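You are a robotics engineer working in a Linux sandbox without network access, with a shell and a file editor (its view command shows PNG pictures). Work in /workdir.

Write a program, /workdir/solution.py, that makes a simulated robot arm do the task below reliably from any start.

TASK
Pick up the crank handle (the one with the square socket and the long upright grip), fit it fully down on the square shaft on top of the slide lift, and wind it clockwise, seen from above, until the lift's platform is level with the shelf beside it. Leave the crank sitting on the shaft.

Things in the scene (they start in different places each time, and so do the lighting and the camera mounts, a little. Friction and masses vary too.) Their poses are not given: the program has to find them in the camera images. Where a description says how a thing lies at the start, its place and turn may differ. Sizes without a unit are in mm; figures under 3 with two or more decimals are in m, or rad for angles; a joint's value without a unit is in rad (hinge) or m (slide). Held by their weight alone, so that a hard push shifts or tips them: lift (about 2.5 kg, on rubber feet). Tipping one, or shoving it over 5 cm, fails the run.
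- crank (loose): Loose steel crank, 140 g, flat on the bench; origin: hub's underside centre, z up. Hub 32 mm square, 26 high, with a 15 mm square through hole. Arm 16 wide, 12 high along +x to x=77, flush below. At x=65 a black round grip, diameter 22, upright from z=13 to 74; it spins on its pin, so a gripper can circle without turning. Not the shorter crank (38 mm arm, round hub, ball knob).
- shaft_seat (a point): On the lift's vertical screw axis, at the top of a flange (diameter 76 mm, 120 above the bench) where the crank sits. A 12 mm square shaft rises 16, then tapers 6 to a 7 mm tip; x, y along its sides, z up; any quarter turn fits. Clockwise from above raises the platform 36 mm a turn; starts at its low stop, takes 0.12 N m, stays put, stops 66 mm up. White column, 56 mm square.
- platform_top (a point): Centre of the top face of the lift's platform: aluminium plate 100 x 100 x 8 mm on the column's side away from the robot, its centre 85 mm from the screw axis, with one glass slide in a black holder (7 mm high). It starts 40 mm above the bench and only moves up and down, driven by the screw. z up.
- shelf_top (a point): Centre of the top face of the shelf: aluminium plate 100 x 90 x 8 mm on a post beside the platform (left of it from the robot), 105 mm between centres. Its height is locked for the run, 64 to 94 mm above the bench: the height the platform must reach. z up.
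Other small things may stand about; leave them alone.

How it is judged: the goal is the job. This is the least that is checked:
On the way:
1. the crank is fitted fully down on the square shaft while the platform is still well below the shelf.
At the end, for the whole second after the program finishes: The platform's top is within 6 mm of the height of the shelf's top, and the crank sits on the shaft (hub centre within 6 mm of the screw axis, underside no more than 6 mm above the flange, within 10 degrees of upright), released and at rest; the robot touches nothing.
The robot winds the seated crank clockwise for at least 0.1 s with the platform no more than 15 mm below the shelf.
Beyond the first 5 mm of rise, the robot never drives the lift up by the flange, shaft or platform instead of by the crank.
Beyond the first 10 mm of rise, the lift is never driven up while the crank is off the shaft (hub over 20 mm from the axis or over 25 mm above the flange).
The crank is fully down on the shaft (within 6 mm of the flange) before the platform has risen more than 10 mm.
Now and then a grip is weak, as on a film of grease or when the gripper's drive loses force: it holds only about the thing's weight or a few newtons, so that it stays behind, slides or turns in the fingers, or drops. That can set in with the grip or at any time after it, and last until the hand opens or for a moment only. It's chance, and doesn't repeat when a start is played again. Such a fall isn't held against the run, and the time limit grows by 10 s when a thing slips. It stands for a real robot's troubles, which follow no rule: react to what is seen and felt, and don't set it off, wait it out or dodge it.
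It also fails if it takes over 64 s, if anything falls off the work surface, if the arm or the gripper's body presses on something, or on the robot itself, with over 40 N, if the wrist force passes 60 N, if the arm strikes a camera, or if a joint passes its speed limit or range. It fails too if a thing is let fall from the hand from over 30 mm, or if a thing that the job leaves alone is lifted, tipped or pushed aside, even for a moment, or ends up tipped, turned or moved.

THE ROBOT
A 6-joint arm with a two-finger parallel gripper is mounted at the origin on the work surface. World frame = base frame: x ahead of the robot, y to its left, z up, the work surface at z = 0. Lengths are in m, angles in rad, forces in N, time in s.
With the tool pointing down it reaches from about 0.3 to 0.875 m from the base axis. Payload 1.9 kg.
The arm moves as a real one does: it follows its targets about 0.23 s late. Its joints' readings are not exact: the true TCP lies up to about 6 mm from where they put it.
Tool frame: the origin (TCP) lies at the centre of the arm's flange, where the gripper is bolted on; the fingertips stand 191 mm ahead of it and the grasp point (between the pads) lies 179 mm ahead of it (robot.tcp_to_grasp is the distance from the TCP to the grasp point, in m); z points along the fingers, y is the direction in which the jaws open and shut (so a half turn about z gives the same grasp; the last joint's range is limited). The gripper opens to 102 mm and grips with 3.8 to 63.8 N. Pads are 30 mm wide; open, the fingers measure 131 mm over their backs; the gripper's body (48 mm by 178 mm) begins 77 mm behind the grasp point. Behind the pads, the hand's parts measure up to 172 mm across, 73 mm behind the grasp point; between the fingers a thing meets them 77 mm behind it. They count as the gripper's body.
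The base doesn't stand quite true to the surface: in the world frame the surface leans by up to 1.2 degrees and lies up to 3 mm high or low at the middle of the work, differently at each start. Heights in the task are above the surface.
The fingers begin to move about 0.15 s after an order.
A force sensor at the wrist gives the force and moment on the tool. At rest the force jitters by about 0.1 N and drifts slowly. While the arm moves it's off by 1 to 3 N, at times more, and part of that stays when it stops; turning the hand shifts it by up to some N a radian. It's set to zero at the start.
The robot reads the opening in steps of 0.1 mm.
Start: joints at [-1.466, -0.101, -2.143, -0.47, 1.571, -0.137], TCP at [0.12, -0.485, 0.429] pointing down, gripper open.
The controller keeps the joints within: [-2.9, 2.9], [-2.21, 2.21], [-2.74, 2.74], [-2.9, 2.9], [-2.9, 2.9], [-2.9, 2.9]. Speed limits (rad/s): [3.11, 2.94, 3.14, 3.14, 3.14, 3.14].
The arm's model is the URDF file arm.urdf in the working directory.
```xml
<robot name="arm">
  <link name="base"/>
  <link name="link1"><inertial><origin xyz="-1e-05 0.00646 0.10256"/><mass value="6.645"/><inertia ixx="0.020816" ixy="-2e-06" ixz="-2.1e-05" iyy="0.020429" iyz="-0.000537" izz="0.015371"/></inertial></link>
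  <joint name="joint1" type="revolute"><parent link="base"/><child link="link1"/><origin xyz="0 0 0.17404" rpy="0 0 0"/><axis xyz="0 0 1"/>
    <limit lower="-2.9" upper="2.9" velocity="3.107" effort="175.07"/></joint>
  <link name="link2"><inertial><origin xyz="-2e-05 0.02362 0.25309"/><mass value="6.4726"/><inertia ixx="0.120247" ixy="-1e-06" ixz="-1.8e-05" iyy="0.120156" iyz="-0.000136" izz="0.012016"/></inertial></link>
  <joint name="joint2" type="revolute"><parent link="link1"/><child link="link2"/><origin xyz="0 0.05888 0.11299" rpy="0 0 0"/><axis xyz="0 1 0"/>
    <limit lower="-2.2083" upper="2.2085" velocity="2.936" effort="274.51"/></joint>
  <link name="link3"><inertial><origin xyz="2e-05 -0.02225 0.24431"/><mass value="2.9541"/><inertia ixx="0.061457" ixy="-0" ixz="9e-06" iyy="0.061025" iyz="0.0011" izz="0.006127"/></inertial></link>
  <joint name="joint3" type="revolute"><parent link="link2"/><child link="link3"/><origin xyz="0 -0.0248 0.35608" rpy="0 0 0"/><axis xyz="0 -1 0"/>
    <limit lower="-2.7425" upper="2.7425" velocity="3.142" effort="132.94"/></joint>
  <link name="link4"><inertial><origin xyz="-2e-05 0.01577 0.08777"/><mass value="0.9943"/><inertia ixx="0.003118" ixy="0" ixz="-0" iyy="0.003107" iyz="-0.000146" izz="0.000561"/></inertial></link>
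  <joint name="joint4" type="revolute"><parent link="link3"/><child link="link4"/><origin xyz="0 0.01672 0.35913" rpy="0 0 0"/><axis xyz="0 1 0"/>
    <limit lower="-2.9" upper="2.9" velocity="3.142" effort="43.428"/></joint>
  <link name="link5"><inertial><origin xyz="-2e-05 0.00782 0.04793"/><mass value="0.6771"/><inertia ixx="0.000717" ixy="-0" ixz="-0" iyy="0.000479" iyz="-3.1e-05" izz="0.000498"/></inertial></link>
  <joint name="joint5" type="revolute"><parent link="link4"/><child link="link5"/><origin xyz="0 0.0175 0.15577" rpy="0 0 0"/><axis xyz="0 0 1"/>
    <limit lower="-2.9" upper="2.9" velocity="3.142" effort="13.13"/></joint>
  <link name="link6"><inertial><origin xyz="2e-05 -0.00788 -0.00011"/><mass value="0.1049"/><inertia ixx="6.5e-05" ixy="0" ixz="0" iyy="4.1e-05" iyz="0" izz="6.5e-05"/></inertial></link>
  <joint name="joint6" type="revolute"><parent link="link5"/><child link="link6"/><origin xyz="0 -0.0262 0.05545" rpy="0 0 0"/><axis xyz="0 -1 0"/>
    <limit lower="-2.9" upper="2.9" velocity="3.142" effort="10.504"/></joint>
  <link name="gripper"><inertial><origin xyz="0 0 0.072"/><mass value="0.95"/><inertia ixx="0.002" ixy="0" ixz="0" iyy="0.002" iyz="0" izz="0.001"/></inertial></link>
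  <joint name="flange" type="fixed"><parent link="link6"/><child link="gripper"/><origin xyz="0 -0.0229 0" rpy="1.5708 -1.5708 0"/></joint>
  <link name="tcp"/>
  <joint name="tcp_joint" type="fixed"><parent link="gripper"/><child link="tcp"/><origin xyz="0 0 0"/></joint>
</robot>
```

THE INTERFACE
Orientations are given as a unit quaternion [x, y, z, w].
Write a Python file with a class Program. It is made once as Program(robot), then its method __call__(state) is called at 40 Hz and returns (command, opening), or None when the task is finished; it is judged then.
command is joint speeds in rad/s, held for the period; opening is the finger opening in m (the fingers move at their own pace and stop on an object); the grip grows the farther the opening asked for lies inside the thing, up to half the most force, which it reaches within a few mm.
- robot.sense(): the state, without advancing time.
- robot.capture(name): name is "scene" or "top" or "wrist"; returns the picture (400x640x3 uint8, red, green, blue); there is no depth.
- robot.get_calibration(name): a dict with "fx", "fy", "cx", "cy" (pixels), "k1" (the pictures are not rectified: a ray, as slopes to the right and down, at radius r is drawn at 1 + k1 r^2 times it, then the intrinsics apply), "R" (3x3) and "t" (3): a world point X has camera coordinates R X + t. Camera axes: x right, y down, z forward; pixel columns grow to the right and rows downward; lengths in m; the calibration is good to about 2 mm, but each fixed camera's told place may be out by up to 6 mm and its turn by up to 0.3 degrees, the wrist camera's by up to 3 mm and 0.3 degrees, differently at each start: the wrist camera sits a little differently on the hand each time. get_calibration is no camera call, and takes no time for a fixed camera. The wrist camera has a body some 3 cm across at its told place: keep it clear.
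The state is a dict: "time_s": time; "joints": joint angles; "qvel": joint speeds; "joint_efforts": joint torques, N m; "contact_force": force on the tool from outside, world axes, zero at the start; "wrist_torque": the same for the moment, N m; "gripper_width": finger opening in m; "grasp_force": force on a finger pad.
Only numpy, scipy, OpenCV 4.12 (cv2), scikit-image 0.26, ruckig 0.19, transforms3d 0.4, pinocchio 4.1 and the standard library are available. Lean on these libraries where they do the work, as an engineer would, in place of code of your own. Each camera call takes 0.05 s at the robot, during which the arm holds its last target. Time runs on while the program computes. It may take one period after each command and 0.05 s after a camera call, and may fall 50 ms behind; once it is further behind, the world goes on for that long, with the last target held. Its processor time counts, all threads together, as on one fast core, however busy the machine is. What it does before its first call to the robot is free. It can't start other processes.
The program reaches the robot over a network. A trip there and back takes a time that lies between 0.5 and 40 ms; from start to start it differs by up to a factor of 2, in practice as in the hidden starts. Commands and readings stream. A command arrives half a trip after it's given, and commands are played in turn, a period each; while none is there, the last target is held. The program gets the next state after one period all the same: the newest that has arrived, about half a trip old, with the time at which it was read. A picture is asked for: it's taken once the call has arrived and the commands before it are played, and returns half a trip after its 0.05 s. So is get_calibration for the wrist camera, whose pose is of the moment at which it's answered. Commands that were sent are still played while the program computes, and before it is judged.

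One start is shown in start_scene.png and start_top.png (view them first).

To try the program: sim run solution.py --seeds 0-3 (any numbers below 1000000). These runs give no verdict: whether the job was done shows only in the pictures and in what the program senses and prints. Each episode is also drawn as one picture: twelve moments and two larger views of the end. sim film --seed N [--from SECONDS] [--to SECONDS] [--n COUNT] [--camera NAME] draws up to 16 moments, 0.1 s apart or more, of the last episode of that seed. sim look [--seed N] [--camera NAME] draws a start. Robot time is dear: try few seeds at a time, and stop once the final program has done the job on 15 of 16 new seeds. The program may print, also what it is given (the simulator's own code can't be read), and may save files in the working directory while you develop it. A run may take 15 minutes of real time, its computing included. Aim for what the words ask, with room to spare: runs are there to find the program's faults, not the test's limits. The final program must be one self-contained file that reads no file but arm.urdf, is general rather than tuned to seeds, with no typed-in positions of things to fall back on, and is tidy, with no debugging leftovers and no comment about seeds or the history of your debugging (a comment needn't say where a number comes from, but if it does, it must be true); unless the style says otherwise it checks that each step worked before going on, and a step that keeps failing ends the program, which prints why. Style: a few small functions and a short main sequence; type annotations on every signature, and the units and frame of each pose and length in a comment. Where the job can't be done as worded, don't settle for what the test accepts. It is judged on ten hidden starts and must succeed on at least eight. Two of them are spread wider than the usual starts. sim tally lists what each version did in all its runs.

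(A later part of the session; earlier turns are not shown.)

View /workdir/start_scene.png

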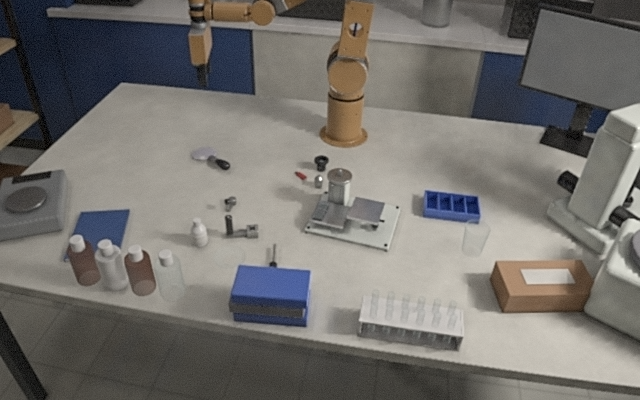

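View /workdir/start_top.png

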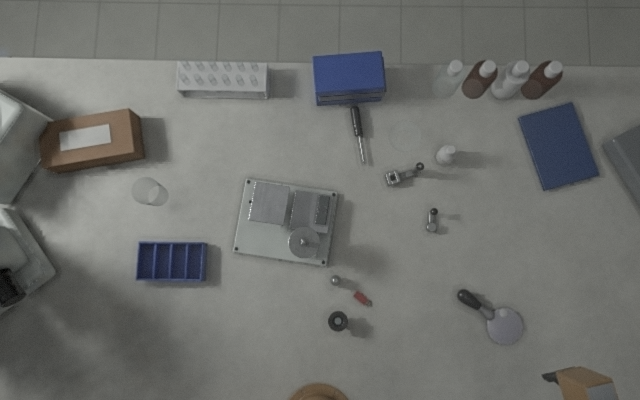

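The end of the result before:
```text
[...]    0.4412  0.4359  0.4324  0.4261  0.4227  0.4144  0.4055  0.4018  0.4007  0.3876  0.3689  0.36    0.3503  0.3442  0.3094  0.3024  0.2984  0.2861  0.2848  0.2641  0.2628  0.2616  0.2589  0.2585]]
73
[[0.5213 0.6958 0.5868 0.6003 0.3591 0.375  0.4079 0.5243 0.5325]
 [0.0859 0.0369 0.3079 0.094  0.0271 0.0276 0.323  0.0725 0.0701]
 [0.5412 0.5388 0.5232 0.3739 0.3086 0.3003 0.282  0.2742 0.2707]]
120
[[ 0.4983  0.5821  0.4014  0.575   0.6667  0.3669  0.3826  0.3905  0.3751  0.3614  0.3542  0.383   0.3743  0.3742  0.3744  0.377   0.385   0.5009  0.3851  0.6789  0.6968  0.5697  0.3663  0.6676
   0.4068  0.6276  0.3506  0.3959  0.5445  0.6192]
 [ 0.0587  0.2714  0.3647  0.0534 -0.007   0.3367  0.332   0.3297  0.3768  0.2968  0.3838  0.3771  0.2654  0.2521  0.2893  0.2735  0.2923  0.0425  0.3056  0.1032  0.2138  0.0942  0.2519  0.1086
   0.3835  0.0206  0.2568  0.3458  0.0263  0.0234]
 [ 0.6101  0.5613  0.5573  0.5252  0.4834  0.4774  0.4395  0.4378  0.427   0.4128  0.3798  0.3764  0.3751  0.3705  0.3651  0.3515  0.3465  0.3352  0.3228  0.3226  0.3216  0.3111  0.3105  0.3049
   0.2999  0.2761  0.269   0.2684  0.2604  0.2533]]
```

```bash
cd /workdir; cat > base.py <<'E'
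from __future__ import annotations
import itertools
from dataclasses import dataclass
import cv2, numpy as np, pinocchio as pin
from scipy.ndimage import map_coordinates
from scipy.spatial.transform import Rotation
from skimage.feature import peak_local_max
DT=0.025
def pose(xyz, yaw=0.):
    T=np.eye(4);T[:3,:3]=Rotation.from_euler('z',yaw).as_matrix();T[:3,3]=xyz;return T
def apply(T,P): return P@T[:3,:3].T+T[:3,3]
class View:
    def __init__(s,image,c):
        s.rgb=image;s.grey=cv2.cvtColor(image,cv2.COLOR_RGB2GRAY).astype(np.float32)
        s.R,s.t,s.k1=np.array(c['R']),np.array(c['t']),c['k1'];s.f=np.array([c['fx'],c['fy']]);s.c=np.array([c['cx'],c['cy']]);s.eye=-s.R.T@s.t
    def project(s,P):
        C=P@s.R.T+s.t;p=C[...,:2]/C[...,2:]
        return p*(1+s.k1*(p*p).sum(-1,keepdims=True))*s.f+s.c
    def back(s,uv,z):
        d=(uv-s.c)/s.f;p=d
        for _ in range(5):p=d/(1+s.k1*(p*p).sum(-1,keepdims=True))
        r=np.c_[p,np.ones(len(p))]@s.R
        return s.eye+r*((z-s.eye[2])/r[:,2:])
def sample(im,uv):
    sh=uv.shape[:-1];uv=uv.reshape(-1,2)
    return map_coordinates(im,[uv[:,1],uv[:,0]],order=1,mode='nearest').reshape(sh)
def darkness(v,size):
    g=cv2.GaussianBlur(v.grey,(0,0),.7)
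    return 1-g/np.maximum(cv2.morphologyEx(g,cv2.MORPH_CLOSE,np.ones((size,size),np.uint8)),1)
def find_lift(top):
    s=darkness(top,5);pk=peak_local_max(s,2,threshold_abs=.3)[:,::-1]
    P=top.back(pk,.012);sp=cv2.dilate(s,np.ones((3,3)))
    d=P[None]-P[:,None];L=np.linalg.norm(d,axis=2)
    i,j=np.nonzero((abs(L-.232)<.007)&(d[...,1]>0.1))
    u=d[i,j]/L[i,j,None];n=np.c_[u[:,1],-u[:,0],0*u[:,0]]
    out=[]
    for sg in (1,-1):
        Q=np.stack([P[i],P[j],P[i]+sg*.1825*n,P[j]+sg*.1825*n],1)
        sc=sample(sp,top.project(Q));b=sample(cv2.blur(darkness(top,21),(11,11)),top.project(Q)).sum(1);sc=sc.sum(1)-1.5*b
        k=sc.argmax();out.append((sc[k],Q[k].mean(0),np.arctan2(n[k,1],n[k,0])))
    return max(out,key=lambda o:o[0])
def find_crank(top,scene):
    dt,ds=darkness(top,21),darkness(scene,21)
    pk=peak_local_max(cv2.blur(dt,(5,5)),3,threshold_abs=.3)[:,::-1]
    G=top.back(pk,.072);G=G[(np.hypot(G[:,0],G[:,1])<.85)&(G[:,0]>.2)]
    res=[]
    for g in G:
        off=np.array([[0,y,z] for y in (-.012,-.008,-.004,0,.004,.008,.012) for z in (-.006,0,.006)])
        col=np.array([[g[0],g[1],z] for z in np.linspace(.02,.066,6)])
        Q=col[None]+off[:,None]
        a=sample(ds,scene.project(Q));side=np.minimum(sample(ds,scene.project(Q+[0,.02,0])),sample(ds,scene.project(Q-[0,.02,0])))
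        sc=np.sort(a-side,1)[:,:3].mean(1).max()
        ys=np.radians(np.arange(0,360,5));pts=np.array([[x,y,.026] for x in (-.01,0,.01) for y in (-.01,0,.01)]+[[0,0,.026]]*3+[[x,0,.012] for x in (.025,.035,.045)])-[.065,0,0]
        sy=np.array([sample(dt,top.project(apply(pose([g[0],g[1],0],y),pts))).mean() for y in ys])
        y=ys[sy.argmax()];res.append((sc*sy.max(),sc,sy.max(),g[0]-.065*np.cos(y),g[1]-.065*np.sin(y),y))
    return np.array(sorted(res,reverse=True))
class Arm:
    def __init__(s,robot):
        s.m=pin.buildModelFromUrdf('arm.urdf');s.d=s.m.createData();s.f=s.m.getFrameId('tcp');s.robot=robot
        s.state=robot.sense();s.q=np.array(s.state['joints']);s.opening=.102;s.L=robot.tcp_to_grasp
        T=s.fk(s.q);s.x=np.r_[T[:3,3]+T[:3,2]*s.L,np.arctan2(T[1,0],T[0,0])]
    def fk(s,q):
        pin.framesForwardKinematics(s.m,s.d,q);return s.d.oMf[s.f].homogeneous.copy()
    def step(s,x):
        T=pose(x[:3]+[0,0,s.L],x[3])@np.diag([1,-1,-1,1.]);q=s.q.copy()
        for _ in range(3):
            C=s.fk(q);e=np.r_[T[:3,3]-C[:3,3],pin.log3(T[:3,:3]@C[:3,:3].T)]
            q+=np.linalg.solve(pin.computeFrameJacobian(s.m,s.d,q,s.f,pin.LOCAL_WORLD_ALIGNED),e)
        v=(q-s.q)/DT;s.q=q;s.x=np.array(x);yield v,s.opening
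    def move(s,x,v=.5,w=2.):
        a=s.x.copy();x=np.array(x,float);d=np.linalg.norm(x[:3]-a[:3])
        n=int(max(1.875*d/v,1.875*abs(x[3]-a[3])/w,np.sqrt(5.8*d/1.5),.2)/DT)
        for i in range(1,n+1):
            u=i/n;yield from s.step(a+(x-a)*u**3*(10-15*u+6*u*u))
    def wait(s,t):
        for _ in range(int(t/DT)):yield np.zeros(6),s.opening
E
cat > t2.py <<'E'
from base import *
import pickle,glob
np.set_printoptions(precision=3,suppress=True,linewidth=200)
for f in sorted(glob.glob('d0/*')):
    d=pickle.load(open(f,'rb'));t,s=View(*d['top']),View(*d['scene'])
    print(find_lift(t),find_crank(t,s)[:3].ravel())
E
python3 t2.py
```

```text
(np.float32(1.5924506), array([0.612, 0.248, 0.012]), np.float64(-0.39698131803146286)) [ 0.229  0.565  0.405  0.498 -0.1    5.323  0.178  0.537  0.331  0.255 -0.093  1.571  0.152  0.488  0.311  0.246 -0.099  1.134]
(np.float32(0.9695548), array([0.629, 0.171, 0.012]), np.float64(0.35482847912199583)) [ 0.235  0.489  0.48   0.55  -0.234  5.149  0.216  0.636  0.339  0.303 -0.087  2.182  0.177  0.419  0.423  0.28   0.815  5.061]
(np.float32(1.7874669), array([0.534, 0.063, 0.012]), np.float64(-0.32334673956880305)) [ 0.348  0.635  0.548  0.395  0.343  1.658  0.29   0.486  0.598  0.423  0.34   1.745  0.278  0.66   0.421  0.55  -0.347  6.196]
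(np.float32(1.5681745), array([0.539, 0.236, 0.012]), np.float64(0.0697960309370907)) [ 0.305  0.733  0.416  0.576 -0.129  2.443  0.225  0.379  0.594  0.331  0.811  3.752  0.22   0.352  0.625  0.362  0.325  1.396]
(np.float32(1.6226722), array([0.621, 0.095, 0.012]), np.float64(-0.3422017190141803)) [ 0.225  0.368  0.611  0.426  0.373  1.745  0.197  0.565  0.349  0.231 -0.094  1.047  0.193  0.566  0.34   0.236 -0.092  1.396]
(np.float32(1.5374036), array([0.571, 0.094, 0.012]), np.float64(-0.18466864953381415)) [ 0.347  0.669  0.518  0.38   0.399  1.571  0.328  0.684  0.48   0.581 -0.201  4.538  0.282  0.422  0.668  0.416  0.467  3.054]
(np.float32(1.3588631), array([0.5  , 0.112, 0.012]), np.float64(-0.10132415456386279)) [ 0.188  0.346  0.543  0.348  0.464  6.196  0.187  0.702  0.267  0.614 -0.254  2.793  0.161  0.38   0.423  0.374  0.393  1.396]
(np.float32(1.6267164), array([0.538, 0.243, 0.012]), np.float64(0.23026113298195816)) [ 0.281  0.622  0.452  0.591 -0.037  3.665  0.246  0.379  0.649  0.313  0.366  5.934  0.229  0.366  0.625  0.344  0.488  5.847]
(np.float32(1.7917143), array([0.646, 0.108, 0.012]), np.float64(-0.21363716193205995)) [ 0.309  0.644  0.48   0.519 -0.255  1.484  0.21   0.565  0.372  0.245 -0.096  1.484  0.181  0.517  0.351  0.243 -0.104  1.222]
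(np.float32(1.1041583), array([0.647, 0.211, 0.012]), np.float64(0.2148470814403982)) [ 0.315  0.727  0.432  0.604 -0.342  3.752  0.28   0.437  0.64   0.398  0.418  6.021  0.24   0.606  0.396  0.229 -0.085  0.785]
(np.float32(1.382868), array([0.64 , 0.172, 0.012]), np.float64(-0.28586056588213865)) [ 0.206  0.545  0.379  0.434 -0.217  5.76   0.148  0.435  0.34   0.242 -0.091  1.396  0.135  0.324  0.416  0.354  0.386  4.8  ]
(np.float32(1.5298123), array([0.625, 0.132, 0.012]), np.float64(-0.3751171816586279)) [ 0.351  0.525  0.669  0.348  0.417  5.847  0.306  0.722  0.424  0.526 -0.165  3.054  0.28   0.448  0.626  0.335  0.376  5.847]
```

```bash
cd /workdir; cat base.py > probe2.py; cat >> probe2.py <<'E'
import pickle,os,time
class Program:
    def __init__(s,robot):
        s.r=robot;s.a=Arm(robot);s.g=s.main();s.d={}
    def snap(s,n,cam='wrist'):
        s.d[n]=(s.r.capture(cam),s.r.get_calibration(cam));return View(*s.d[n])
    def main(s):
        a=s.a;t=s.snap('top','top');sc=s.snap('scene','scene')
        _,c,yaw=find_lift(t);K=find_crank(t,sc);K=K[(K[:,3]>.4)&(K[:,4]<.05)][0];k=K[3:]
        ax=apply(pose([c[0],c[1],0],yaw),np.array([-.047,-.052,0]))
        s.d['guess']=(ax,yaw,k);s.log=[]
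        yield from a.move([k[0],k[1],.25,0]);yield from a.wait(.5);s.snap('c0')
        ky=(k[2]+np.pi/2)%np.pi-np.pi/2
        yield from a.move([k[0],k[1],.11,ky]);yield from a.wait(.5);s.snap('c1')
        yield from a.move([k[0],k[1],.25,ky])
        for n,p in (('l0',[.07,-.03,.25]),('l1',[.10,.12,.23]),('l2',[0.0,0,.17])):
            yield from a.move([*(ax+p),0]);yield from a.wait(.5);s.snap(n)
        s.snap('scene2','scene')
        os.makedirs('d1',exist_ok=True);s.d['log']=s.log
        pickle.dump(s.d,open('d1/%.3f_%.3f.pkl'%(ax[0],ax[1]),'wb'))
    def __call__(s,st):
        s.a.state=st
        if hasattr(s,'log'):s.log.append(np.r_[st['time_s'],s.a.q,st['joints'],st['contact_force']])
        return next(s.g,None)
E
time sim run probe2.py --seeds 0-5
python3 -c "
import cv2,numpy as np,pickle,glob
D=[pickle.load(open(f,'rb')) for f in sorted(glob.glob('d1/*'))]
cv2.imwrite('m.png',np.vstack([np.hstack([d[n][0][...,::-1] for n in ('l0','l1','l2')]) for d in D[:3]]))
cv2.imwrite('m2.png',np.vstack([np.hstack([d[n][0][...,::-1] for n in ('c0','c1')]) for d in D[:4]]))
"
```

View /workdir/m.png

View /workdir/m2.png

```text
seed 0: ran (10.8 s, 0.18 s of it while the program computed)
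  peaks (forces smoothed over 0.04 s; joint_speed as a share of its limit): {'wrist_N': 1.28, 'joint_speed': 0.56}
seed 1: ran (10.97 s, 0.23 s of it while the program computed)
  peaks (forces smoothed over 0.04 s; joint_speed as a share of its limit): {'wrist_N': 1.31, 'joint_speed': 0.57}
seed 2: ran (10.47 s, 0.2 s of it while the program computed)
  peaks (forces smoothed over 0.04 s; joint_speed as a share of its limit): {'wrist_N': 1.38, 'joint_speed': 0.29}
seed 3: ran (10.7 s, 0.21 s of it while the program computed)
  peaks (forces smoothed over 0.04 s; joint_speed as a share of its limit): {'wrist_N': 1.33, 'joint_speed': 0.46}
seed 4: ran (10.52 s, 0.33 s of it while the program computed)
  peaks (forces smoothed over 0.04 s; joint_speed as a share of its limit): {'wrist_N': 1.31, 'joint_speed': 0.33}
seed 5: ran (11.6 s, 0.35 s of it while the program computed)
  peaks (forces smoothed over 0.04 s; joint_speed as a share of its limit): {'wrist_N': 1.34, 'joint_speed': 0.74}
seed 0 drawn, picture: /workdir/pics/film_18_0.png
seed 1 drawn, picture: /workdir/pics/film_18_1.png
seed 2 drawn, picture: /workdir/pics/film_18_2.png
seed 3 drawn, picture: /workdir/pics/film_18_3.png
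seed 4 drawn, picture: /workdir/pics/film_18_4.png
seed 5 drawn, picture: /workdir/pics/film_18_5.png
6 run

real	0m38.187s
user	0m0.025s
sys	0m0.014s
```

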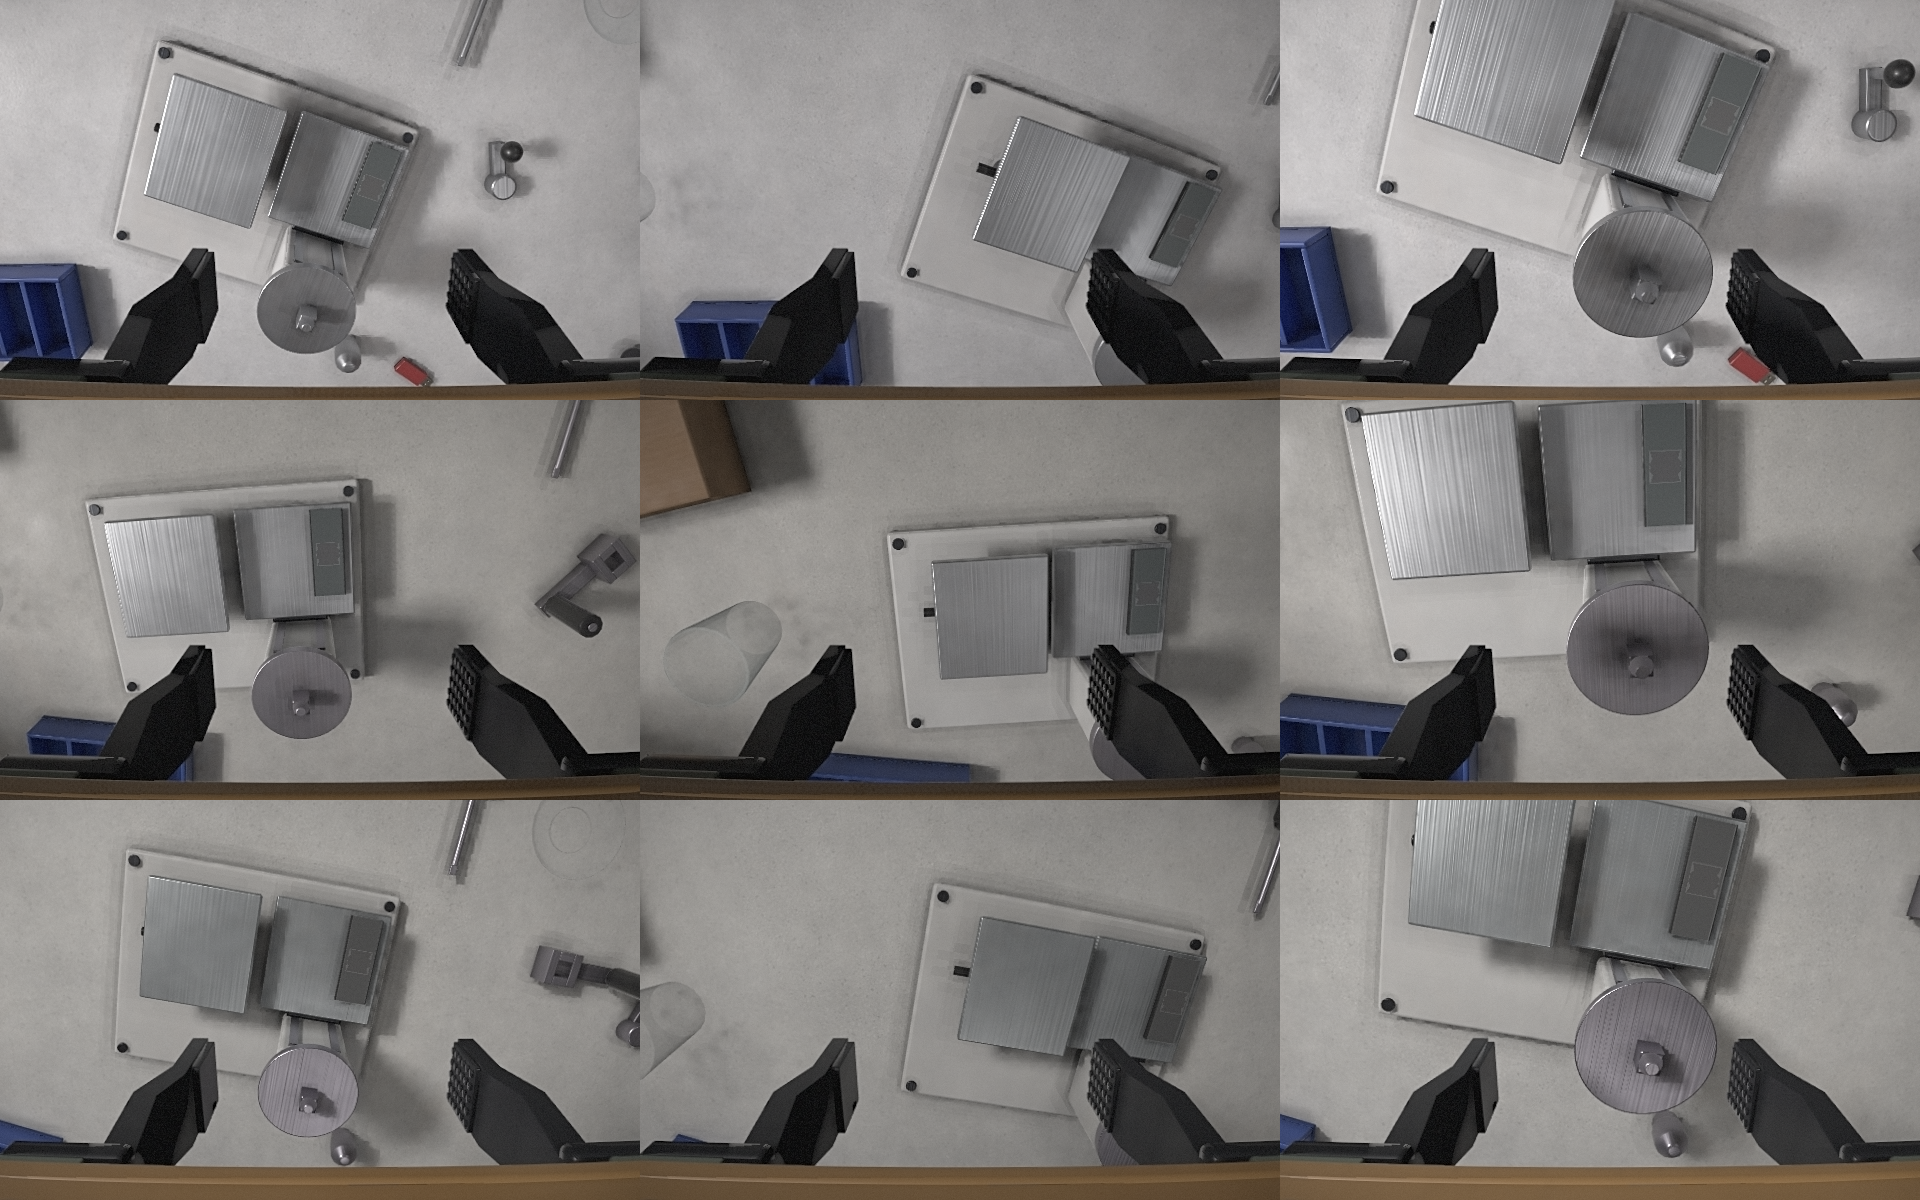

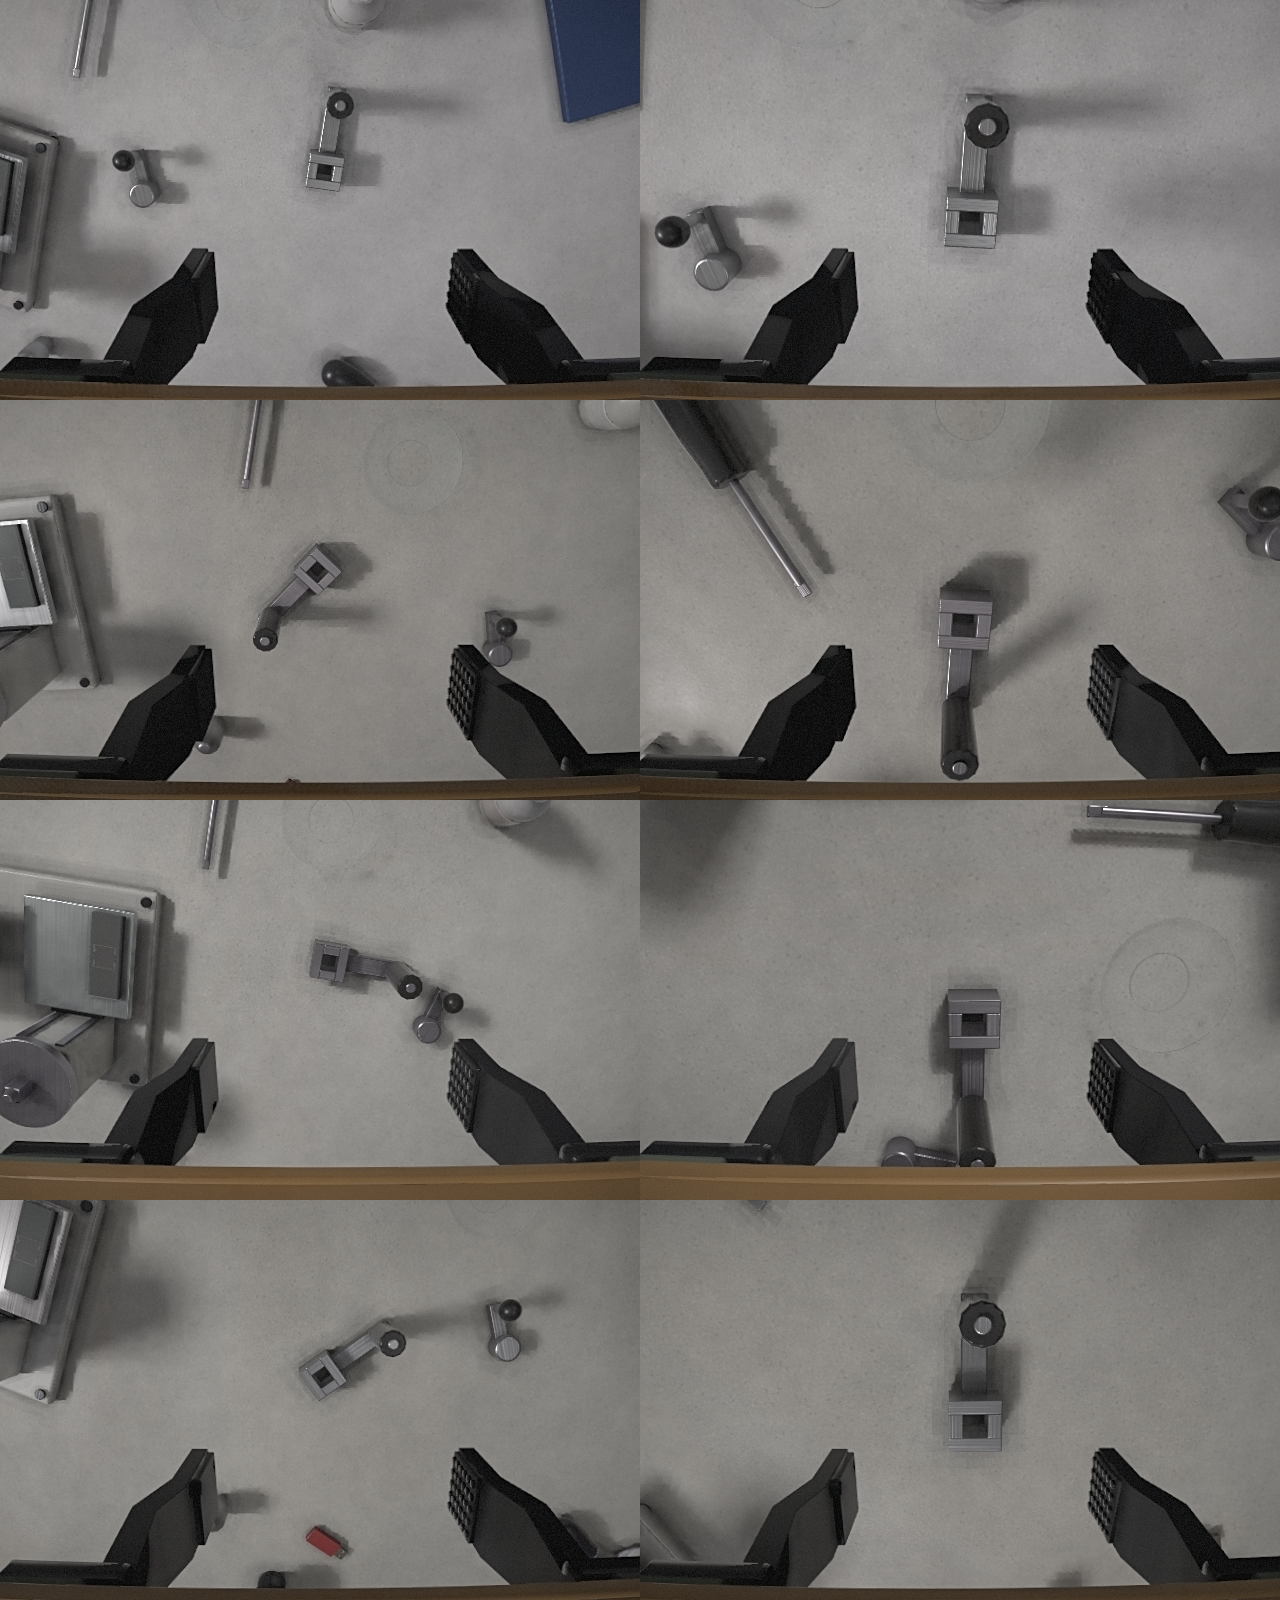

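```bash
cd /workdir; python3 -c "
import cv2,numpy as np,pickle,glob
D=[pickle.load(open(f,'rb')) for f in sorted(glob.glob('d1/*'))]
r=[[cv2.resize(d['l2'][0][225:305,325:405,::-1],None,fx=4,fy=4,interpolation=cv2.INTER_CUBIC) for d in D],[cv2.resize(d['l0'][0][275:335,278:338,::-1],(320,320),interpolation=cv2.INTER_CUBIC) for d in D]]
m=np.vstack([np.hstack(x) for x in r]);cv2.imwrite('m.png',cv2.convertScaleAbs(m,alpha=1.8,beta=-60))
print([d['guess'][1] for d in D])
L=np.array(D[0]['log']);np.set_printoptions(precision=4,suppress=True,linewidth=200)
print(L[::8][:,[0,1,7,2,8,3,9,6,12,13,14,15]])
"
```

View /workdir/m.png

```text
[np.float64(-0.3271777537841474), np.float64(0.0697960309370907), np.float64(-0.17787203118578707), np.float64(-0.39698131803146286), np.float64(-0.3422017190141803), np.float64(0.35482847912199583)]
[[ 0.3333 -1.466  -1.466  -0.1016 -0.1013 -2.1434 -2.1426 -0.137  -0.137   0.0591 -0.041  -0.0472]
 [ 0.5333 -1.4484 -1.4658 -0.1032 -0.1015 -2.1448 -2.1426 -0.1455 -0.1371 -0.1357 -0.1412  0.0502]
 [ 0.7333 -1.3689 -1.4468 -0.1045 -0.1031 -2.1459 -2.1434 -0.1828 -0.1475 -0.7512 -0.6815 -0.0157]
 [ 0.9333 -1.2193 -1.3731 -0.0818 -0.1039 -2.1254 -2.1446 -0.252  -0.182  -1.2155 -0.6762 -0.0599]
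 [ 1.1333 -1.0329 -1.2362 -0.0077 -0.0832 -2.0549 -2.1248 -0.3498 -0.2462 -0.4782 -0.9181  1.1549]
 [ 1.3333 -0.8625 -1.0604  0.1073 -0.0167 -1.9334 -2.0602 -0.4677 -0.3386  0.1292 -0.786  -1.901 ]
 [ 1.5333 -0.7437 -0.892   0.2196  0.089  -1.8008 -1.9496 -0.5787 -0.4502  0.9012  1.6015 -2.0368]
 [ 1.7333 -0.6832 -0.7669  0.2898  0.1978 -1.7111 -1.8256 -0.6484 -0.5568  0.6238  0.6667 -0.5116]
 [ 1.9333 -0.668  -0.6965  0.3092  0.2725 -1.6855 -1.7346 -0.6677 -0.6293 -0.7396  1.2915 -0.197 ]
 [ 2.1333 -0.6679 -0.6734  0.3094  0.3007 -1.6852 -1.6971 -0.6679 -0.659  -0.0603  1.4661 -0.1838]
 [ 2.3333 -0.6679 -0.6704  0.3094  0.3061 -1.6852 -1.6881 -0.6679 -0.6661 -0.4002  1.2782  0.0931]
 [ 2.5917 -0.6679 -0.6687  0.3099  0.3086 -1.6859 -1.6858 -0.6676 -0.6677 -0.294   1.1919 -0.0956]
 [ 2.7917 -0.6679 -0.6681  0.3499  0.3115 -1.7293 -1.6873 -0.648  -0.6666 -0.2425  1.1359  0.229 ]
 [ 2.9917 -0.6679 -0.6679  0.4606  0.3497 -1.7979 -1.7263 -0.6052 -0.6475  0.1697  0.6878  1.3384]
 [ 3.1917 -0.6679 -0.6679  0.5348  0.4446 -1.82   -1.7838 -0.5814 -0.6126 -0.41    0.7708 -0.4287]
 [ 3.3917 -0.6679 -0.6679  0.5375  0.5185 -1.8206 -1.8126 -0.5806 -0.5894 -0.3135  0.9934 -0.5834]
 [ 3.5917 -0.6679 -0.6679  0.5375  0.5322 -1.8206 -1.8181 -0.5806 -0.5825 -0.0306  0.9528  0.2986]
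 [ 3.8583 -0.6679 -0.6679  0.5373  0.5357 -1.8205 -1.8201 -0.5806 -0.5808 -0.2249  1.0524  0.4318]
 [ 4.0583 -0.6679 -0.6679  0.4882  0.5355 -1.8078 -1.8203 -0.5806 -0.5807  0.4541  0.9137 -0.2978]
 [ 4.2583 -0.6679 -0.6679  0.373   0.49   -1.7486 -1.8073 -0.5806 -0.5806  0.9284  1.2277 -1.1542]
 [ 4.4583 -0.6679 -0.6679  0.3129  0.3915 -1.6897 -1.7555 -0.5806 -0.5806 -0.6983  1.8154  0.5293]
 [ 4.6583 -0.6662 -0.6679  0.3074  0.3264 -1.6879 -1.7045 -0.5793 -0.5806 -0.1522  1.1321  1.5629]
 [ 4.8583 -0.632  -0.6646  0.2687  0.3095 -1.7385 -1.6953 -0.5521 -0.577   0.275   0.3518 -0.3227]
 [ 5.0583 -0.5357 -0.6316  0.1794  0.2712 -1.8497 -1.7403 -0.4739 -0.5494 -0.5333 -0.2803 -0.6427]
 [ 5.2583 -0.3866 -0.5439  0.086   0.1908 -1.9569 -1.8367 -0.3492 -0.4777  0.5707  0.6172  0.8632]
 [ 5.4583 -0.2351 -0.4062  0.0352  0.1024 -2.011  -1.9365 -0.2199 -0.3644 -0.8649  0.4822 -0.1716]
 [ 5.6583 -0.1441 -0.261   0.0232  0.0464 -2.0235 -1.9969 -0.1416 -0.2445 -0.6962  1.8341 -0.9643]
 [ 5.8583 -0.1259 -0.1641  0.0223  0.0266 -2.0243 -2.019  -0.1259 -0.1639 -0.6787  0.8955  0.0964]
 [ 6.0583 -0.1259 -0.1335  0.0223  0.0232 -2.0243 -2.0234 -0.1259 -0.1342 -0.4823  1.2334  0.3884]
 [ 6.2583 -0.1259 -0.1294  0.0223  0.0229 -2.0243 -2.0241 -0.1259 -0.1275 -0.0448  0.731   0.0652]
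 [ 6.525  -0.1204 -0.1269  0.0245  0.0224 -2.0233 -2.0243 -0.1205 -0.126  -0.2327  0.8077 -0.1608]
 [ 6.725  -0.0372 -0.1159  0.0636  0.0252 -2.0011 -2.0234 -0.0372 -0.1127 -0.0378  0.6539 -0.2863]
 [ 6.925   0.0882 -0.0428  0.1432  0.0616 -1.9422 -2.0007  0.0882 -0.0394  0.0995  0.0337  1.5876]
 [ 7.125   0.1401  0.0669  0.1839  0.1301 -1.9072 -1.9519  0.1401  0.0644  1.2449  1.8544  0.1912]
 [ 7.325   0.1408  0.1269  0.1844  0.1735 -1.9067 -1.9183  0.1408  0.122  -0.7146  1.9137 -0.3148]
 [ 7.525   0.1408  0.1364  0.1844  0.1807 -1.9067 -1.9094  0.1408  0.1371 -0.0443  1.1512  0.2321]
 [ 7.7917  0.1404  0.1392  0.1839  0.1834 -1.9078 -1.9072  0.1404  0.1404 -0.4166  1.1748 -0.0597]
 [ 7.9917  0.1075  0.1392  0.1422  0.1823 -1.992  -1.9117  0.1075  0.1382 -0.0636  2.0055  0.6392]
 [ 8.1917  0.0155  0.1085  0.0506  0.144  -2.1834 -1.9932  0.0155  0.1044  1.0089  1.5291  0.9218]
 [ 8.3917 -0.0678  0.0289 -0.0079  0.0651 -2.3169 -2.1548 -0.0678  0.0265  0.5177  1.1133 -0.8749]
 [ 8.5917 -0.081  -0.0484 -0.0154  0.0057 -2.3353 -2.2829 -0.081  -0.046  -0.2222  0.2378 -1.4752]
 [ 8.7917 -0.081  -0.0743 -0.0154 -0.0111 -2.3353 -2.3239 -0.081  -0.0733 -0.1544  0.8675  0.3162]
 [ 8.9917 -0.081  -0.0782 -0.0154 -0.0135 -2.3353 -2.3323 -0.081  -0.0795 -0.3615  1.2614  0.1325]]
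```

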